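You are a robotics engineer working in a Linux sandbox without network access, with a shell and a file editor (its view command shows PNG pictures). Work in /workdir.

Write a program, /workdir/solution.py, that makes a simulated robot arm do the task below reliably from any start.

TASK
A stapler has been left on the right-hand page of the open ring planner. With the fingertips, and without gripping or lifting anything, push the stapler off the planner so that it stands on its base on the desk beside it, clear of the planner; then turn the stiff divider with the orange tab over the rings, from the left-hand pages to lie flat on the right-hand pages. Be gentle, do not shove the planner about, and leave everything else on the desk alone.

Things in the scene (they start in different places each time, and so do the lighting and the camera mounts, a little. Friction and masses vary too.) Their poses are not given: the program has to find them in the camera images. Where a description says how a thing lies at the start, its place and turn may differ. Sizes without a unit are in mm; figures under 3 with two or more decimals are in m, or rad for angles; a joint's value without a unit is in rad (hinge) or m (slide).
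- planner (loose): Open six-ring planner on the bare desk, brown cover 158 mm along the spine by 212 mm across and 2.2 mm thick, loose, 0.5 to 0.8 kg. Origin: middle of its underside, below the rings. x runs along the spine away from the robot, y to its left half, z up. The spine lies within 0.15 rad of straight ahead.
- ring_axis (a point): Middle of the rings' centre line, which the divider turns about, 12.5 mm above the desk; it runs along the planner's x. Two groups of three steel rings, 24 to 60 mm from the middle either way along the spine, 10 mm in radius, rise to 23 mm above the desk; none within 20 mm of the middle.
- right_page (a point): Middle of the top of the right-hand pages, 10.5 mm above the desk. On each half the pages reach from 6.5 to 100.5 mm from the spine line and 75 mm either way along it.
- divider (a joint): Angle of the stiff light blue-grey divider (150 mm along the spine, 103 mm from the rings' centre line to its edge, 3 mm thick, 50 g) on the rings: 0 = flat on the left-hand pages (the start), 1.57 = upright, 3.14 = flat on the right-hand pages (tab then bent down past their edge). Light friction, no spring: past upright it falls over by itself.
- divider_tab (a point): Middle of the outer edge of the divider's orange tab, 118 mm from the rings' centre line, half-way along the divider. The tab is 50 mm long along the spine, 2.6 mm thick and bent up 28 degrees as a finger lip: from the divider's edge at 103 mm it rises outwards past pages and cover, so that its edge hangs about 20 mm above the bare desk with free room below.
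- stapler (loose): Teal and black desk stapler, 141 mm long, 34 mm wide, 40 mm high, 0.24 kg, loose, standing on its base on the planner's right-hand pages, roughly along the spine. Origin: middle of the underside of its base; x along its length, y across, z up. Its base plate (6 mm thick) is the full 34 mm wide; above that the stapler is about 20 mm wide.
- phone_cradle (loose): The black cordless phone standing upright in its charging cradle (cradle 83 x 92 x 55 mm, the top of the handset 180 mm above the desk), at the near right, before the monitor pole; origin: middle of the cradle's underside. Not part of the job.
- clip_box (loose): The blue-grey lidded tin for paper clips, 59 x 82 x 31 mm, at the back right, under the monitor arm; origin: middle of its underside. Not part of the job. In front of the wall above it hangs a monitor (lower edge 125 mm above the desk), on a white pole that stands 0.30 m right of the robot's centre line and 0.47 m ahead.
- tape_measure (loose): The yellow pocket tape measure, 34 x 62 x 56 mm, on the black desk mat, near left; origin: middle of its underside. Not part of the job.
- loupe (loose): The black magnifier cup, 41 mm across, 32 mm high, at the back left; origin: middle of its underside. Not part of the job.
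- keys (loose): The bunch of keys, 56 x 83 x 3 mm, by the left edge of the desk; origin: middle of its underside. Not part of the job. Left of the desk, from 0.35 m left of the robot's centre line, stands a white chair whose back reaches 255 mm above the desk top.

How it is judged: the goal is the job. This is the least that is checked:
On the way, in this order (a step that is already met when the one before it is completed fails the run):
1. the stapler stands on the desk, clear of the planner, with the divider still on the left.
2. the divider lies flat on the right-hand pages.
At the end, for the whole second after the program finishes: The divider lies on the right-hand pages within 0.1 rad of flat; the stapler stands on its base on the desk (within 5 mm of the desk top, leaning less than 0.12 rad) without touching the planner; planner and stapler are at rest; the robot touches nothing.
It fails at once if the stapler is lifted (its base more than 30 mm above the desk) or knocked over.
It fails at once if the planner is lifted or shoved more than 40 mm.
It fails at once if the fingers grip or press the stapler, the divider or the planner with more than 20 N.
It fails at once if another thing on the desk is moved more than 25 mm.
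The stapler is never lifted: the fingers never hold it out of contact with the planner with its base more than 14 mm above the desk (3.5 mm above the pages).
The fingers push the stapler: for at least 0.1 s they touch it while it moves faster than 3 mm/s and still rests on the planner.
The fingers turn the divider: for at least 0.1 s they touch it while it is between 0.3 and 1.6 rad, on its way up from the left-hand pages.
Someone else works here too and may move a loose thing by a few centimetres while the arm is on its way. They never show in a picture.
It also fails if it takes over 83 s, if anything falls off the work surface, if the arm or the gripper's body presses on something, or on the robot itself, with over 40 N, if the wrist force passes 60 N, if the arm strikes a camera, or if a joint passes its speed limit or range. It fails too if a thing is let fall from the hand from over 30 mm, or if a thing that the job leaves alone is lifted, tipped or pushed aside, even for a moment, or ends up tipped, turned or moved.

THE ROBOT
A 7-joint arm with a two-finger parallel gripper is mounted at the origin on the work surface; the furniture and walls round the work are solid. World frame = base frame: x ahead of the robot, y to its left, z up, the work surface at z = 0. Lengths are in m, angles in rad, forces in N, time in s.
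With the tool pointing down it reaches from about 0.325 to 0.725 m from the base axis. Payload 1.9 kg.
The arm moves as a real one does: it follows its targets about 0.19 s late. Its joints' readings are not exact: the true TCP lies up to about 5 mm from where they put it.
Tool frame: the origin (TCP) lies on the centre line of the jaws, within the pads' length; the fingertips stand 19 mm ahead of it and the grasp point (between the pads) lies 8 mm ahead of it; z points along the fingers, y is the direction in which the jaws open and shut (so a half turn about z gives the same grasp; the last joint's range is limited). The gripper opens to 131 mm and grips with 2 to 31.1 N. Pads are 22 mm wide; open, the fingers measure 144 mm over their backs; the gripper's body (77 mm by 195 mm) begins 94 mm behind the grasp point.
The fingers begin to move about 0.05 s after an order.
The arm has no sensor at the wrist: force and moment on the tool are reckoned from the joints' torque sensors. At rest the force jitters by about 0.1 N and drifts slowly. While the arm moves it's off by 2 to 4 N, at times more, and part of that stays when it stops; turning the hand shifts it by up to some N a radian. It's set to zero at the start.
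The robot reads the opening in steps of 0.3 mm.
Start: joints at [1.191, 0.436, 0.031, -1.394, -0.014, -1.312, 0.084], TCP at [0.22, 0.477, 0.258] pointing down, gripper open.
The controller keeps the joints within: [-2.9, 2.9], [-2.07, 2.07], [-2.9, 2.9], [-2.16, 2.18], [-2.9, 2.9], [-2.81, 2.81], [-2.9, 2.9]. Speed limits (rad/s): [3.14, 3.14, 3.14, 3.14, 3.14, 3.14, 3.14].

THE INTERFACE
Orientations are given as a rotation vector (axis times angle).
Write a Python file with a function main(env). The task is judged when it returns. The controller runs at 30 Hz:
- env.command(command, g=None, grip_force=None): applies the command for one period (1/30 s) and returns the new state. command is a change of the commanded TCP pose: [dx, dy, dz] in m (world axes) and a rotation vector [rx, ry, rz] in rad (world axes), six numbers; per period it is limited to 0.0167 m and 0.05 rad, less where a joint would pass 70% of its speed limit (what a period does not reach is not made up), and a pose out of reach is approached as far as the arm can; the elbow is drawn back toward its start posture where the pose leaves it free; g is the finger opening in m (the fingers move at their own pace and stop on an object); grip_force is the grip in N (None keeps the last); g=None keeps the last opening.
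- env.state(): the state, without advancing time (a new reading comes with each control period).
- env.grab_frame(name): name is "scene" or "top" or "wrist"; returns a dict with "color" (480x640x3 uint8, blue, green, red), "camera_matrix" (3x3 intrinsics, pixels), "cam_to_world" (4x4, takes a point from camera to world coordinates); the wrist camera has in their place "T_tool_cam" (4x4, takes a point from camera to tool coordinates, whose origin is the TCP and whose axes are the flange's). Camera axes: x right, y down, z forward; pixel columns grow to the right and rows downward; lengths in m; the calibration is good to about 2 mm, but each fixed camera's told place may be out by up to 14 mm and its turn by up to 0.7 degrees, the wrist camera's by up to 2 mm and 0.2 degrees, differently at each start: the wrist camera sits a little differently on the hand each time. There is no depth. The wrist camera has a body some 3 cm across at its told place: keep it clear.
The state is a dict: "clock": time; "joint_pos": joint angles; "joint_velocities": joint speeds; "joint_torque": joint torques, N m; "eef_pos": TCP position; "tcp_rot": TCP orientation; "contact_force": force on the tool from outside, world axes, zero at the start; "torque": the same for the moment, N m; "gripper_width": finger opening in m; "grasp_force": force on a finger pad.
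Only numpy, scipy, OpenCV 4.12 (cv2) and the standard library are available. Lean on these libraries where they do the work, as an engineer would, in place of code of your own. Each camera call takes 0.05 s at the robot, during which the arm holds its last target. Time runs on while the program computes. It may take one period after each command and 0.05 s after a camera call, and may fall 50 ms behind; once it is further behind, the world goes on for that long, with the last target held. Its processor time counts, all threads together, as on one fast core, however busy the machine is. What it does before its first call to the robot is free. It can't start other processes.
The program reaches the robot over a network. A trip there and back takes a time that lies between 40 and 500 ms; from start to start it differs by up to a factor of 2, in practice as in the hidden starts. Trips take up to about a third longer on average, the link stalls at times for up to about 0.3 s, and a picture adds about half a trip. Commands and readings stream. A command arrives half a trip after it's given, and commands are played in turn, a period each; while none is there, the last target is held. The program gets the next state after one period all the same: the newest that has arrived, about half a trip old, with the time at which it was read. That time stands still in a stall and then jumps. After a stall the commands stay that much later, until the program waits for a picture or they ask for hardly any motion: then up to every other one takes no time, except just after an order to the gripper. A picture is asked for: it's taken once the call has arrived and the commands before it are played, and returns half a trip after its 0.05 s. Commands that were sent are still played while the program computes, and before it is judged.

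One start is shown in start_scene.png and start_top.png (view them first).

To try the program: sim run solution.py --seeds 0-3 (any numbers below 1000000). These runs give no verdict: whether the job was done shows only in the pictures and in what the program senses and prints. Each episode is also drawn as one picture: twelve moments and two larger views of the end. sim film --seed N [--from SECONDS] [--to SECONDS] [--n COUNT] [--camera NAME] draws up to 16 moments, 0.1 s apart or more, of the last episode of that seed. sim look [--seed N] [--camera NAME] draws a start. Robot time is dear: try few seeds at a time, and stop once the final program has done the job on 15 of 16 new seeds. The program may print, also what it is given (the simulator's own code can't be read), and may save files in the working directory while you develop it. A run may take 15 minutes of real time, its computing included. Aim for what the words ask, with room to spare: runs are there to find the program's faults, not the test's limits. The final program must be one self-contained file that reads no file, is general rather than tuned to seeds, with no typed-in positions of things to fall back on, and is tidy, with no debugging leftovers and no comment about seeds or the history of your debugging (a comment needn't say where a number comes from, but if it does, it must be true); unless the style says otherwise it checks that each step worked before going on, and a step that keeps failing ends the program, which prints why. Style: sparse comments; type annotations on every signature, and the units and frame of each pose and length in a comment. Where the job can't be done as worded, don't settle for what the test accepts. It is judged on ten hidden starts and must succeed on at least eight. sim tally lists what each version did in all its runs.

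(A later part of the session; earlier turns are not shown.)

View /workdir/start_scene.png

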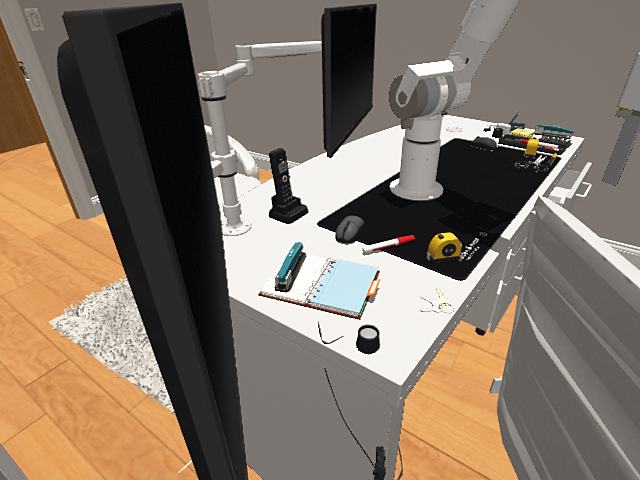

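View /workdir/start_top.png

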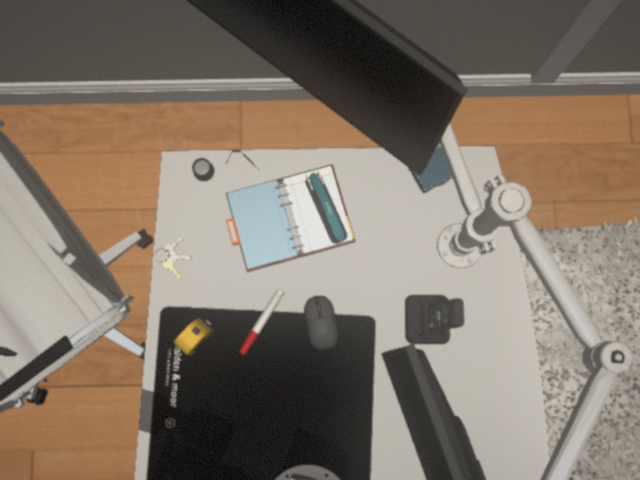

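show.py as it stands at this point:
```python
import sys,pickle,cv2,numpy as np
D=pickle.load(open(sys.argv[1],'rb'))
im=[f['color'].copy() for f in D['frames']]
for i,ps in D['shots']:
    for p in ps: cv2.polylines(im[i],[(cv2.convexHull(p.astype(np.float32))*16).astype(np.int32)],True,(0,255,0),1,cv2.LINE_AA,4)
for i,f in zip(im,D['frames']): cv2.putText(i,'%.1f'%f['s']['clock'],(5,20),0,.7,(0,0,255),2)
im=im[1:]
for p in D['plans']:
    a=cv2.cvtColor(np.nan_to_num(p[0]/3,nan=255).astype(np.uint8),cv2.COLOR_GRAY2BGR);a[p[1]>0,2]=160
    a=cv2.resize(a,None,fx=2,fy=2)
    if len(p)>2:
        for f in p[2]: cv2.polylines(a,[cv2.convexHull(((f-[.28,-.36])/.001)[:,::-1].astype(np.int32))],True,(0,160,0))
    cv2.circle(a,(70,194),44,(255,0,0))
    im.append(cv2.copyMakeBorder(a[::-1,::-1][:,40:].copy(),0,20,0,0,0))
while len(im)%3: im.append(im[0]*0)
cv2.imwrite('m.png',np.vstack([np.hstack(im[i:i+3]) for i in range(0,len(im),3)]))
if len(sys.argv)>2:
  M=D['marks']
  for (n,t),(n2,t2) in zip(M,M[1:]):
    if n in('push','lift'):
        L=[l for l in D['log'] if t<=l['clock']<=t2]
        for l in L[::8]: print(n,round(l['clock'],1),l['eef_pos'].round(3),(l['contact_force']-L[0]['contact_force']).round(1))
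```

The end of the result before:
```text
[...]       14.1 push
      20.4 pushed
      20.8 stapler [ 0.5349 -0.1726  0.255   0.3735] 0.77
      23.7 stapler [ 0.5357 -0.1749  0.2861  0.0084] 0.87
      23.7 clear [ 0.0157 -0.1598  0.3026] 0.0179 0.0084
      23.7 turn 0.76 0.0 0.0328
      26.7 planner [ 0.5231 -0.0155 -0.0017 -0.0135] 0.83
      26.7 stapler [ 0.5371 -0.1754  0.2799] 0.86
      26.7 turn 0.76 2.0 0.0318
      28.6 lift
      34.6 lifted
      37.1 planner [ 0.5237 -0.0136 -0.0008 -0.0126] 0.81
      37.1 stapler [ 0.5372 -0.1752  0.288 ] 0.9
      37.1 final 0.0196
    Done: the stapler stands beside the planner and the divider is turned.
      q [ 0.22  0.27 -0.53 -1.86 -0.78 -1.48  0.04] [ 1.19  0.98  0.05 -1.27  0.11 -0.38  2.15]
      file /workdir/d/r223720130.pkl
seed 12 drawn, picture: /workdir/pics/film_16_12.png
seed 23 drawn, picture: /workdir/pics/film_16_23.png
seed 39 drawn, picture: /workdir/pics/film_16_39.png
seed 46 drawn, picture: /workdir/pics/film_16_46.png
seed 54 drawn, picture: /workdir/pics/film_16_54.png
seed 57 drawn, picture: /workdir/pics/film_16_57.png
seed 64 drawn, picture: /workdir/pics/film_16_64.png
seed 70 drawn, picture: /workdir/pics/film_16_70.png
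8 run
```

```bash
cd /workdir; python3 show.py d/r223679112.pkl; cp m.png m2.png; python3 show.py d/r223732919.pkl f | grep push
```

View /workdir/m.png

View /workdir/m2.png

```text
push 13.8 [0.469 0.052 0.034] [0. 0. 0.]
push 14.1 [0.469 0.052 0.034] [ 0.6 -1.2  0.6]
push 14.3 [0.469 0.05  0.035] [-1.2 -1.2 -1. ]
push 14.6 [0.47  0.045 0.034] [-0.  -0.4 -1.9]
push 14.9 [0.471 0.04  0.034] [-1.3 -0.9 -1.8]
push 15.1 [0.472 0.034 0.034] [-2.6  1.  -1.4]
push 15.4 [0.474 0.03  0.035] [ 0.6  1.1 -1.4]
push 15.7 [0.476 0.025 0.035] [-3.1  1.  -1.7]
push 15.9 [0.479 0.02  0.035] [-1.7  1.5 -1.6]
push 16.2 [0.482 0.016 0.035] [-2.6  1.6 -2.2]
push 16.5 [0.485 0.012 0.035] [-2.8  2.4 -0.6]
push 16.7 [0.488 0.008 0.035] [-1.9  2.1 -0.4]
push 17.0 [0.493 0.004 0.035] [-1.9  3.2 -1.9]
push 17.3 [0.497 0.002 0.035] [-1.7  1.2 -0.5]
push 17.5 [ 0.502 -0.001  0.035] [-3.5  0.7 -0.8]
push 17.8 [ 0.507 -0.003  0.034] [-1.9  0.9 -0.3]
push 18.1 [ 0.511 -0.006  0.034] [-1.2  0.4  0.2]
push 18.3 [ 0.515 -0.01   0.035] [-1.6  1.1 -1.3]
push 18.6 [ 0.52  -0.012  0.034] [-1.7 -0.  -0.7]
push 18.9 [ 0.524 -0.015  0.034] [-1.2  0.6 -0.1]
push 19.1 [ 0.528 -0.019  0.034] [-1.1  0.4 -0.9]
push 19.4 [ 0.531 -0.023  0.034] [-1.9  0.  -0.8]
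push 19.7 [ 0.535 -0.027  0.034] [-1.7  1.5 -2.2]
push 19.9 [ 0.539 -0.031  0.034] [-0.6  2.1 -0.4]
push 20.2 [ 0.542 -0.035  0.034] [-0.   0.9 -0.6]
push 20.5 [ 0.545 -0.04   0.034] [-0.8 -0.5 -2.3]
push 20.7 [ 0.547 -0.044  0.034] [-0.5 -0.2 -1.7]
push 21.0 [ 0.55  -0.049  0.034] [ 0.2  0.4 -1.7]
push 21.3 [ 0.552 -0.054  0.034] [-0.1  0.9 -0.6]
push 21.5 [ 0.553 -0.058  0.034] [ 0.6 -0.8 -0.4]
push 21.8 [ 0.553 -0.059  0.034] [ 1.4 -0.9 -1.5]
push 32.5 [ 0.551 -0.042  0.034] [0. 0. 0.]
push 32.7 [ 0.55  -0.042  0.034] [ 0.6 -0.1  0.2]
push 33.0 [ 0.549 -0.044  0.034] [ 1.5  1.3 -1. ]
push 33.3 [ 0.548 -0.048  0.034] [ 0.2  1.2 -1.4]
push 33.5 [ 0.547 -0.051  0.034] [-0.3  2.5  0.9]
push 33.8 [ 0.547 -0.055  0.034] [0.5 6.9 3.7]
```

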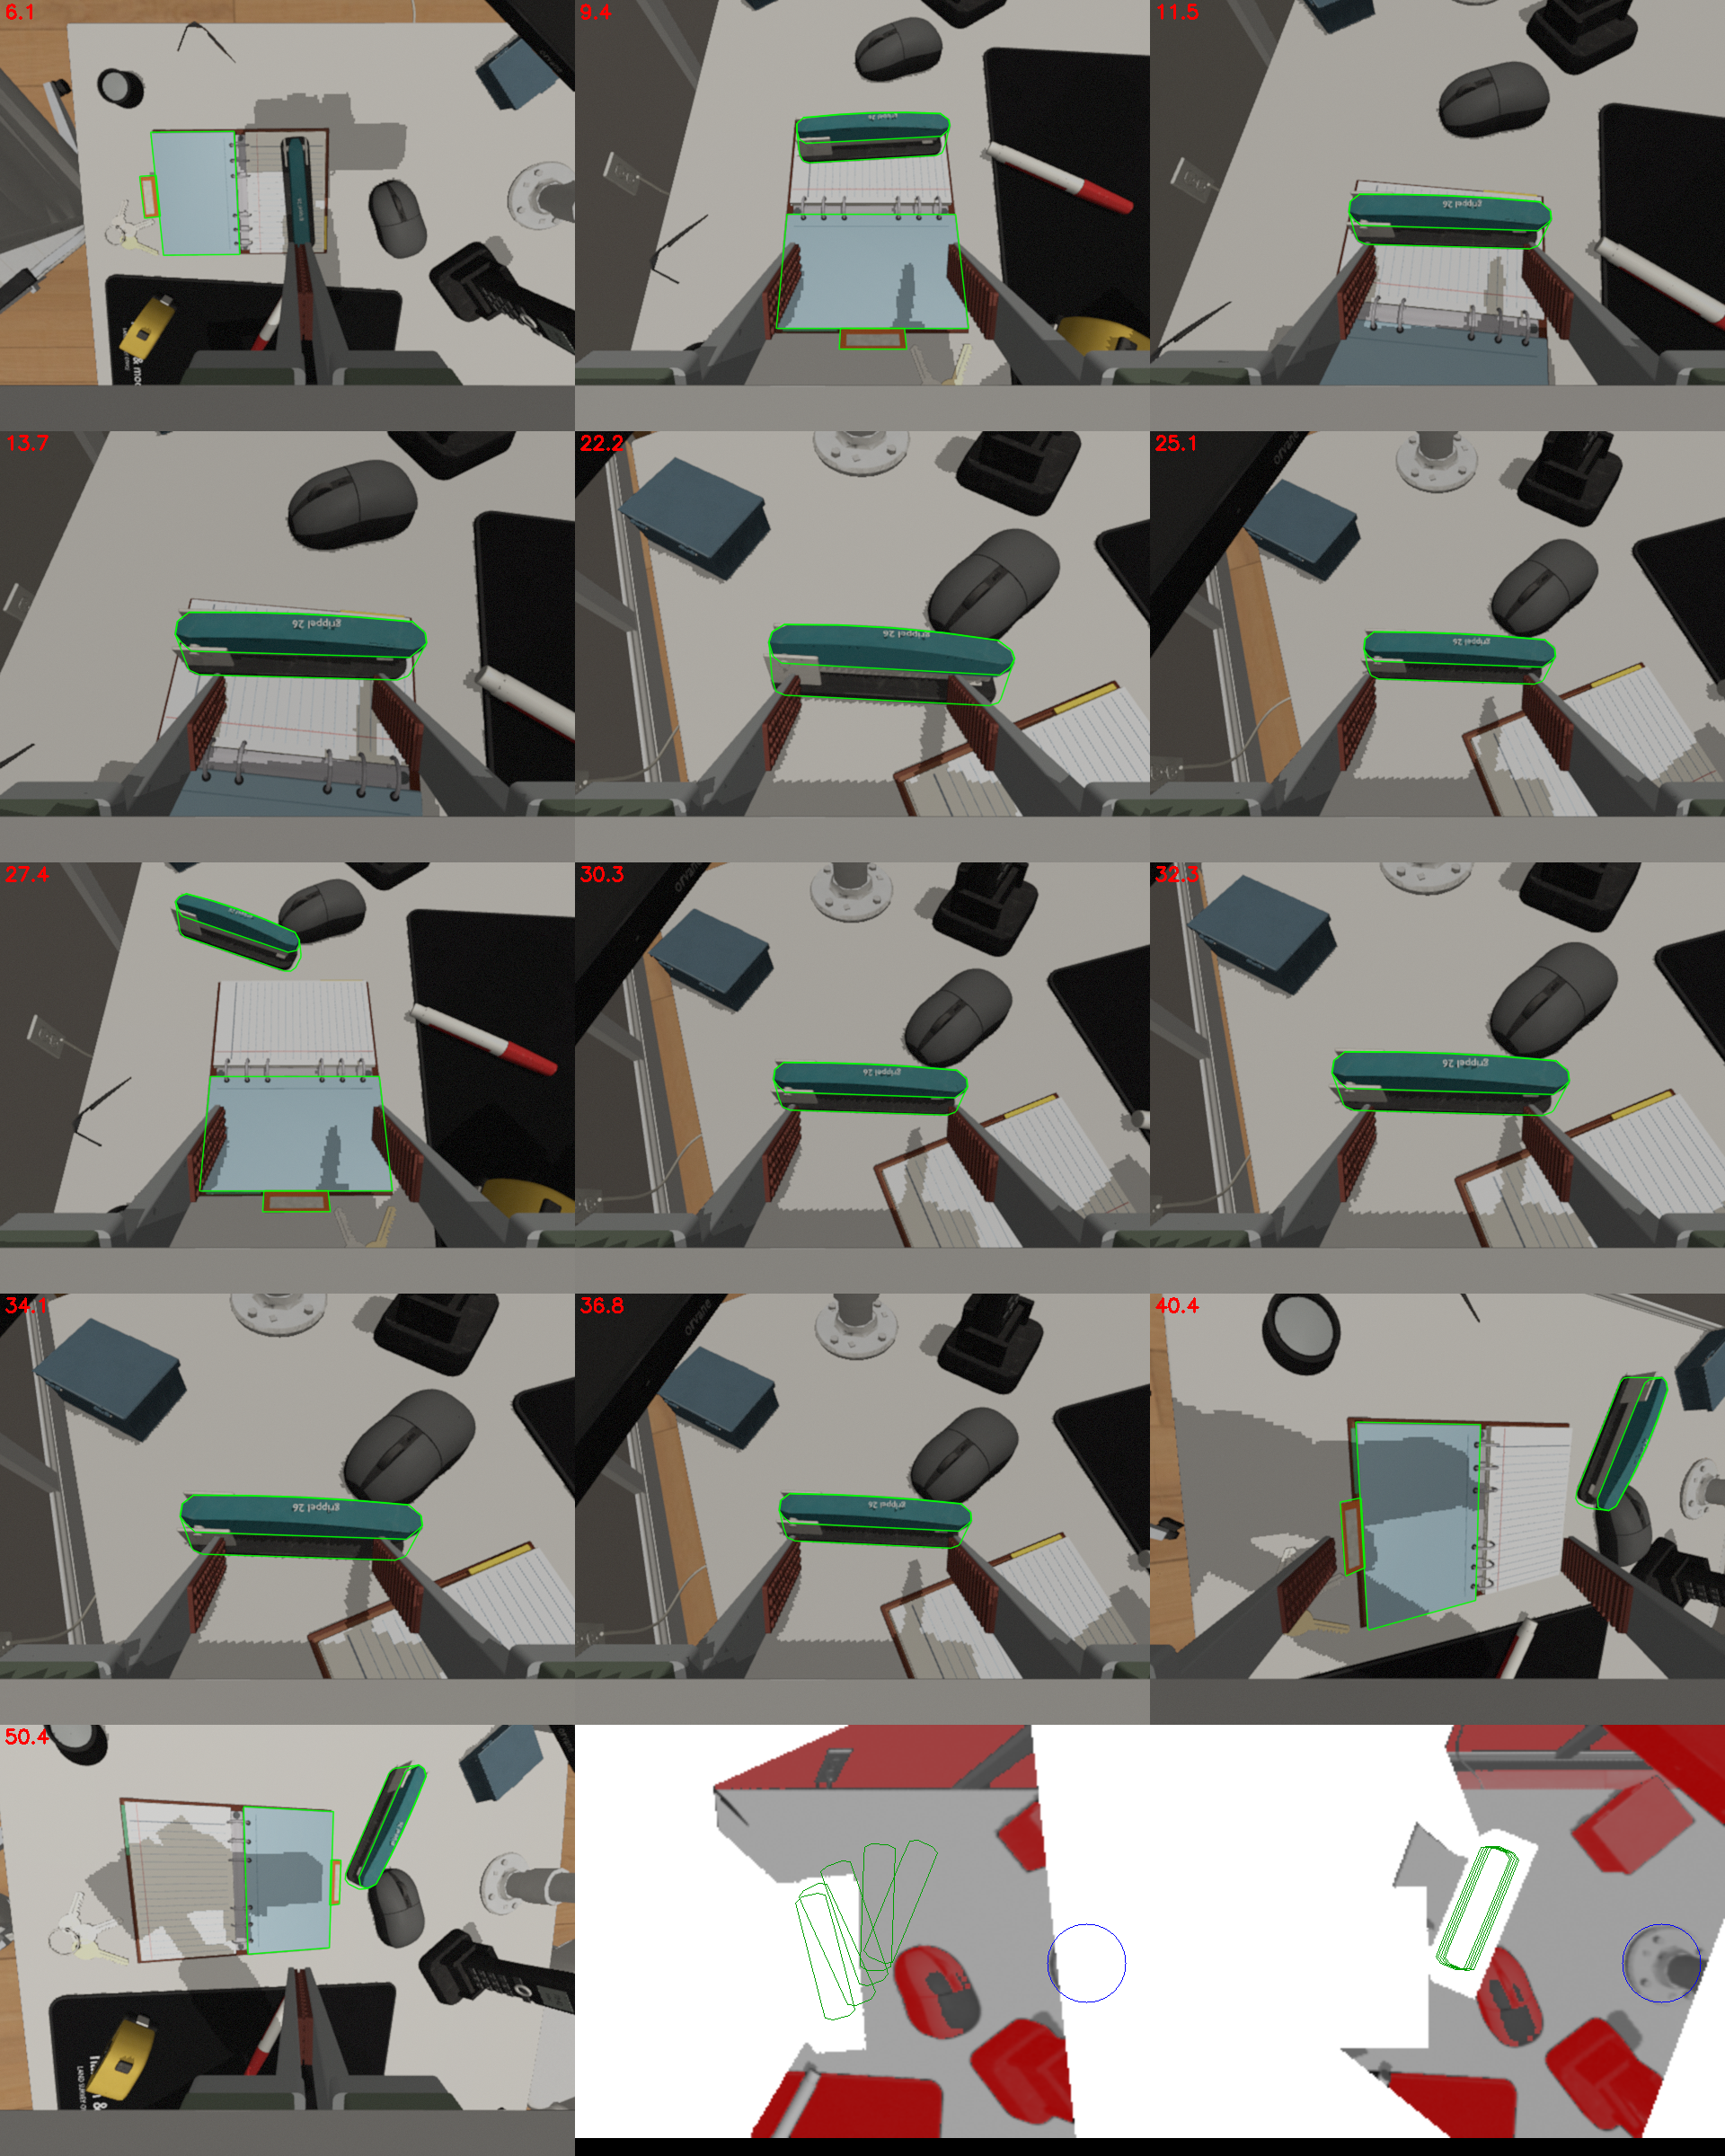

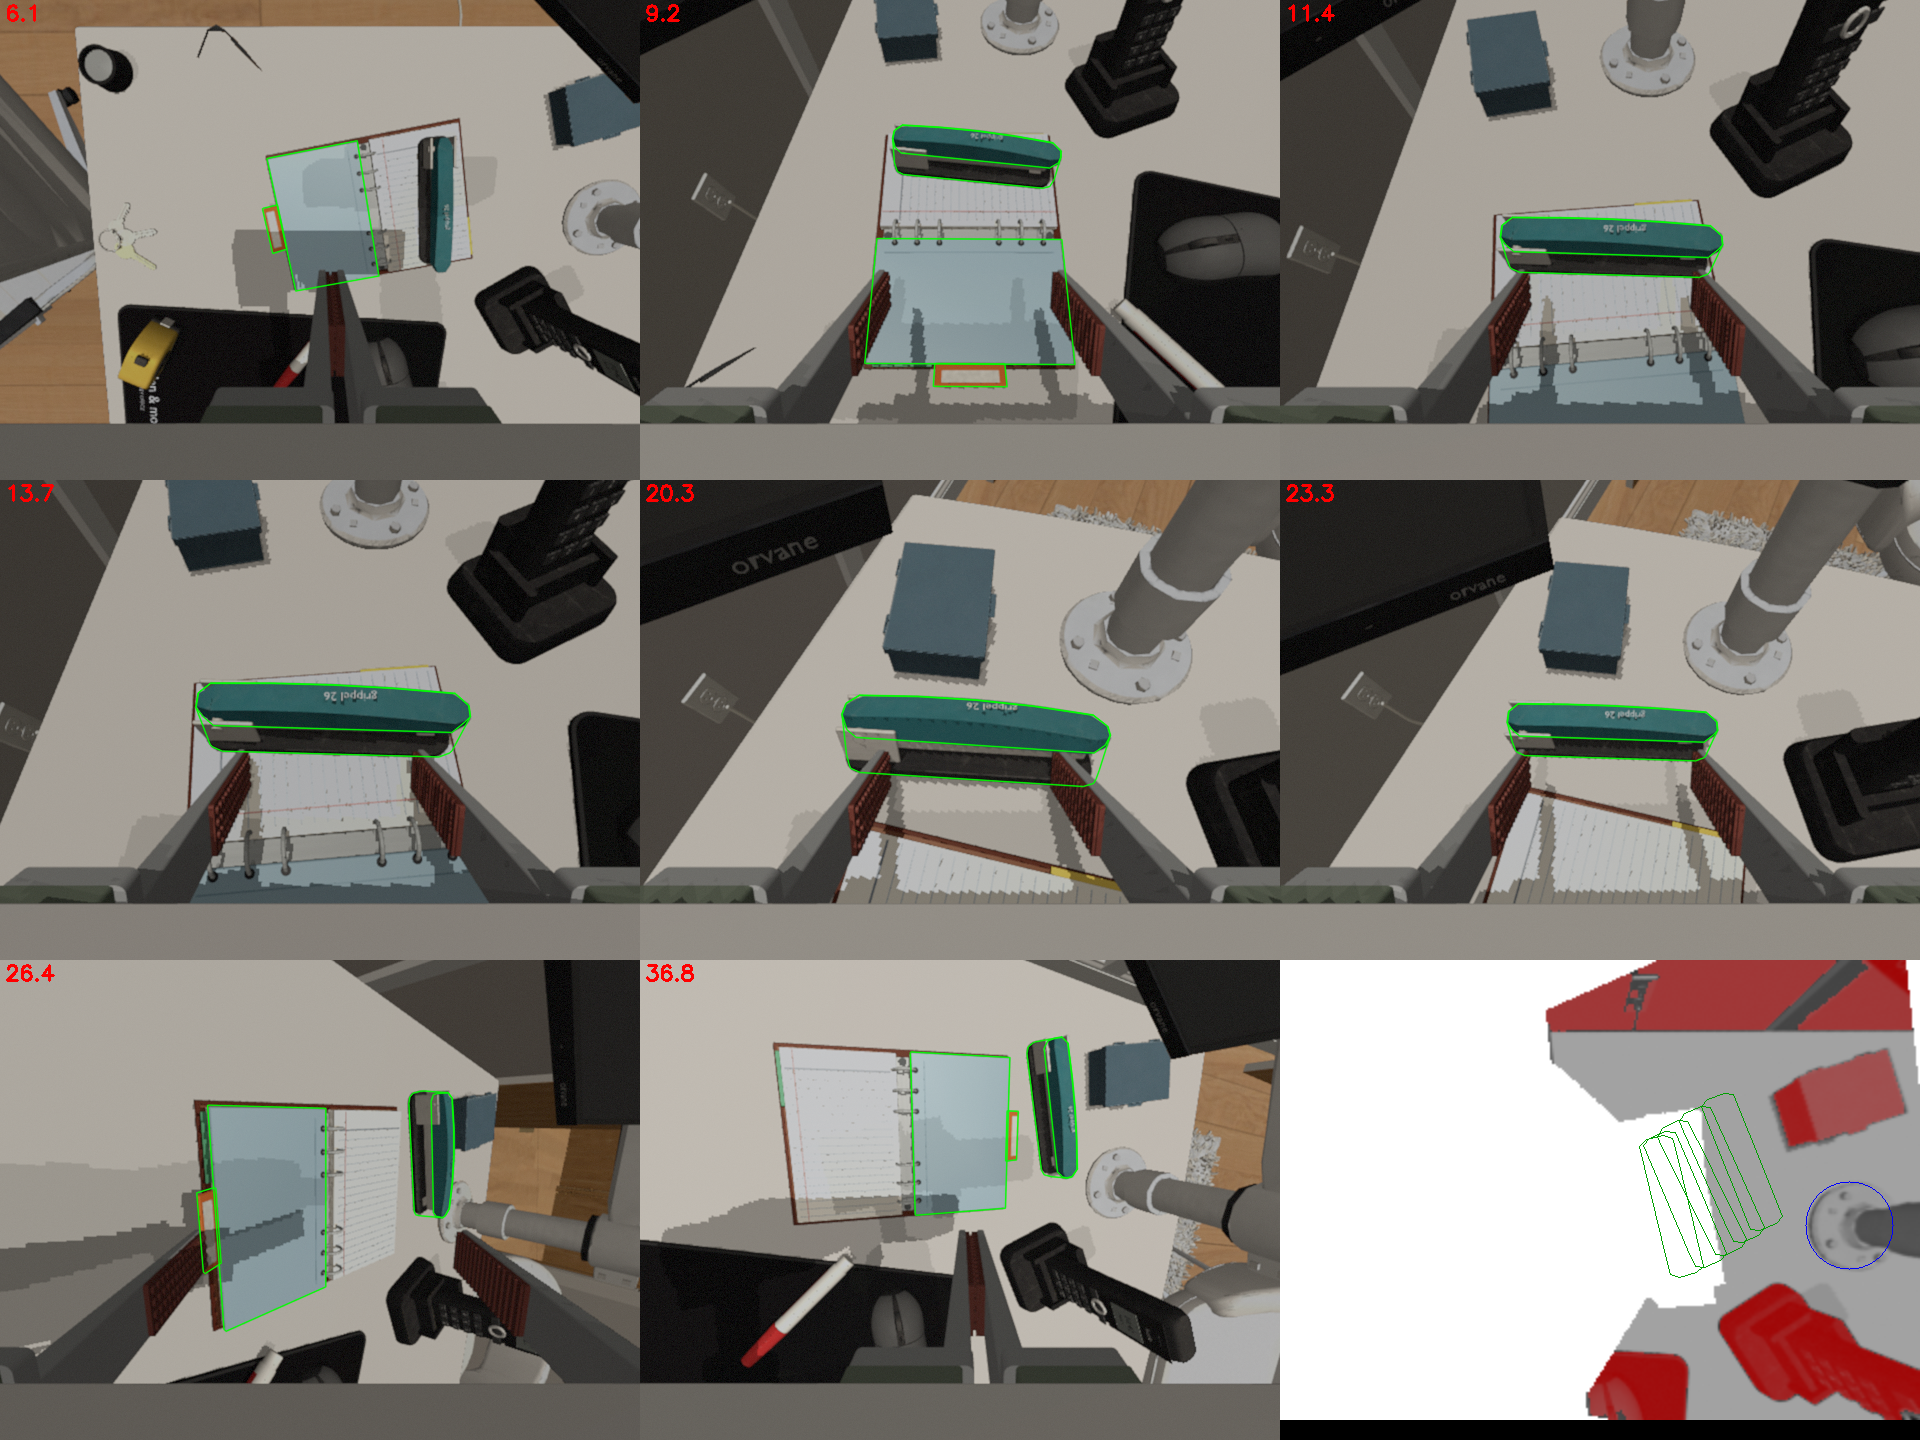

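```bash
cd /workdir; python3 - <<'E'
import pickle,numpy as np
np.set_printoptions(suppress=True,linewidth=200,precision=3)
for f in ('r223673414','r223713910','r223679112'):
    D=pickle.load(open(f'd/{f}.pkl','rb'));M=dict(D['marks']);print(f)
    for a,b,n in ((M['lift']-1.5,M['lifted'],9),(M['push'],M['pushed']+2,15)):
        L=[l for l in D['log'] if a<=l['clock']<=b];F=np.array([l['contact_force'] for l in L]);F-=F[:8].mean(0)
        print(' '.join('%.1f:(%.0f %.0f %.0f)'%(L[i]['clock']-a,*F[i:i+n].mean(0)) for i in range(0,len(L),n)))
E
sim film --seed 70 --from 27 --to 34 --n 16 --camera wrist
```

View /workdir/pics/film_16_70.png

View /workdir/pics/part_2_70.png

```text
r223673414
0.1:(-0 0 -0) 0.4:(-0 1 -1) 0.7:(-0 0 -1) 1.0:(-1 0 -1) 1.3:(-1 1 -1) 1.6:(-1 -0 -0) 1.9:(-0 0 -0) 2.2:(-0 1 -1) 2.5:(-0 1 -1) 2.8:(-1 1 -2) 3.1:(-0 0 -2) 3.4:(-1 0 -2) 3.7:(-1 0 -2) 4.0:(-1 1 -2) 4.3:(-1 1 -2) 4.6:(-0 0 -1) 4.9:(-1 0 -2) 5.2:(-0 -0 -1) 5.5:(-0 0 -1) 5.8:(-0 0 -2) 6.1:(-0 0 -1) 6.4:(-1 -0 -1) 6.7:(-1 0 -2) 7.0:(-0 0 -2) 7.3:(-0 -0 -1) 7.6:(-1 -0 -1)
0.1:(0 -0 0) 0.6:(1 -1 0) 1.1:(2 -0 -1) 1.6:(1 0 -1) 2.1:(1 0 -0) 2.6:(2 0 1) 3.1:(2 0 2) 3.6:(2 0 3) 4.1:(2 -0 1) 4.6:(1 0 -0) 5.1:(2 -0 0) 5.6:(2 1 -0) 6.1:(2 0 -1) 6.6:(2 1 -1) 7.4:(2 -1 -1) 7.9:(1 -2 -0) 8.4:(1 -2 -1)
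r223713910
0.0:(0 -0 0) 0.3:(1 -1 -0) 0.6:(1 -1 -1) 0.9:(2 -1 -1) 1.2:(2 -1 -0) 1.5:(3 0 -0) 1.8:(3 -1 0) 2.1:(1 -0 -0) 2.4:(1 -0 -1) 2.7:(1 0 -1) 3.0:(1 -1 -2) 3.3:(2 -1 -1) 3.6:(2 -2 -1) 3.9:(2 -1 -1) 4.2:(1 -1 -1) 4.5:(1 -1 -1) 4.8:(2 -1 -1) 5.1:(2 -0 -0) 5.4:(1 -1 -0) 5.7:(2 -1 -0) 6.0:(2 -1 0) 6.3:(2 -1 -0) 6.6:(0 1 -0) 6.9:(1 -1 -0) 7.2:(2 -1 0) 7.5:(3 -1 -0) 7.8:(2 -0 -0)
0.2:(0 0 0) 0.7:(1 2 0) 1.2:(0 2 -0) 1.7:(0 2 -0) 2.2:(0 2 1) 2.7:(0 2 1) 3.2:(0 3 2) 3.7:(0 4 4) 4.2:(1 4 4) 4.7:(-0 3 4) 5.2:(-0 2 0) 5.7:(1 2 1) 6.2:(-0 2 1) 7.0:(0 2 1) 7.5:(1 -0 -0) 8.0:(0 -1 0) 8.5:(0 -0 -1)
r223679112
0.0:(-0 0 0) 0.3:(0 -1 0) 0.6:(-0 0 0) 0.9:(-0 -0 0) 1.2:(-1 -1 1) 1.5:(-1 -1 1) 1.8:(-0 -1 0) 2.1:(-0 1 0) 2.4:(0 0 -1) 2.7:(-0 -0 -0) 3.0:(-1 -0 -0) 3.3:(-0 -0 -1) 3.6:(-1 0 -0) 3.9:(-1 -0 -1) 4.2:(0 0 -1) 4.5:(-1 -0 0) 4.8:(-0 1 -1) 5.1:(0 0 -0) 5.4:(-0 0 1) 5.7:(-1 -0 1) 6.0:(-1 0 0) 6.3:(-1 0 1) 6.6:(-0 0 1) 6.9:(-0 0 1) 7.2:(-1 -0 1) 7.5:(-1 0 1)
0.1:(-0 0 -0) 0.6:(-1 0 -1) 1.1:(-2 2 -2) 1.6:(-2 1 -2) 2.1:(-3 2 -0) 2.6:(-3 1 -1) 3.1:(-3 1 -2) 3.6:(-4 1 -1) 4.1:(-3 2 -1) 4.6:(-3 2 -1) 5.1:(-3 1 -1) 5.6:(-3 2 -1) 6.1:(-3 3 -1) 7.0:(-2 1 -2) 7.5:(-2 -0 -2) 8.0:(-1 -1 -2)
picture: /workdir/pics/part_2_70.png
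```

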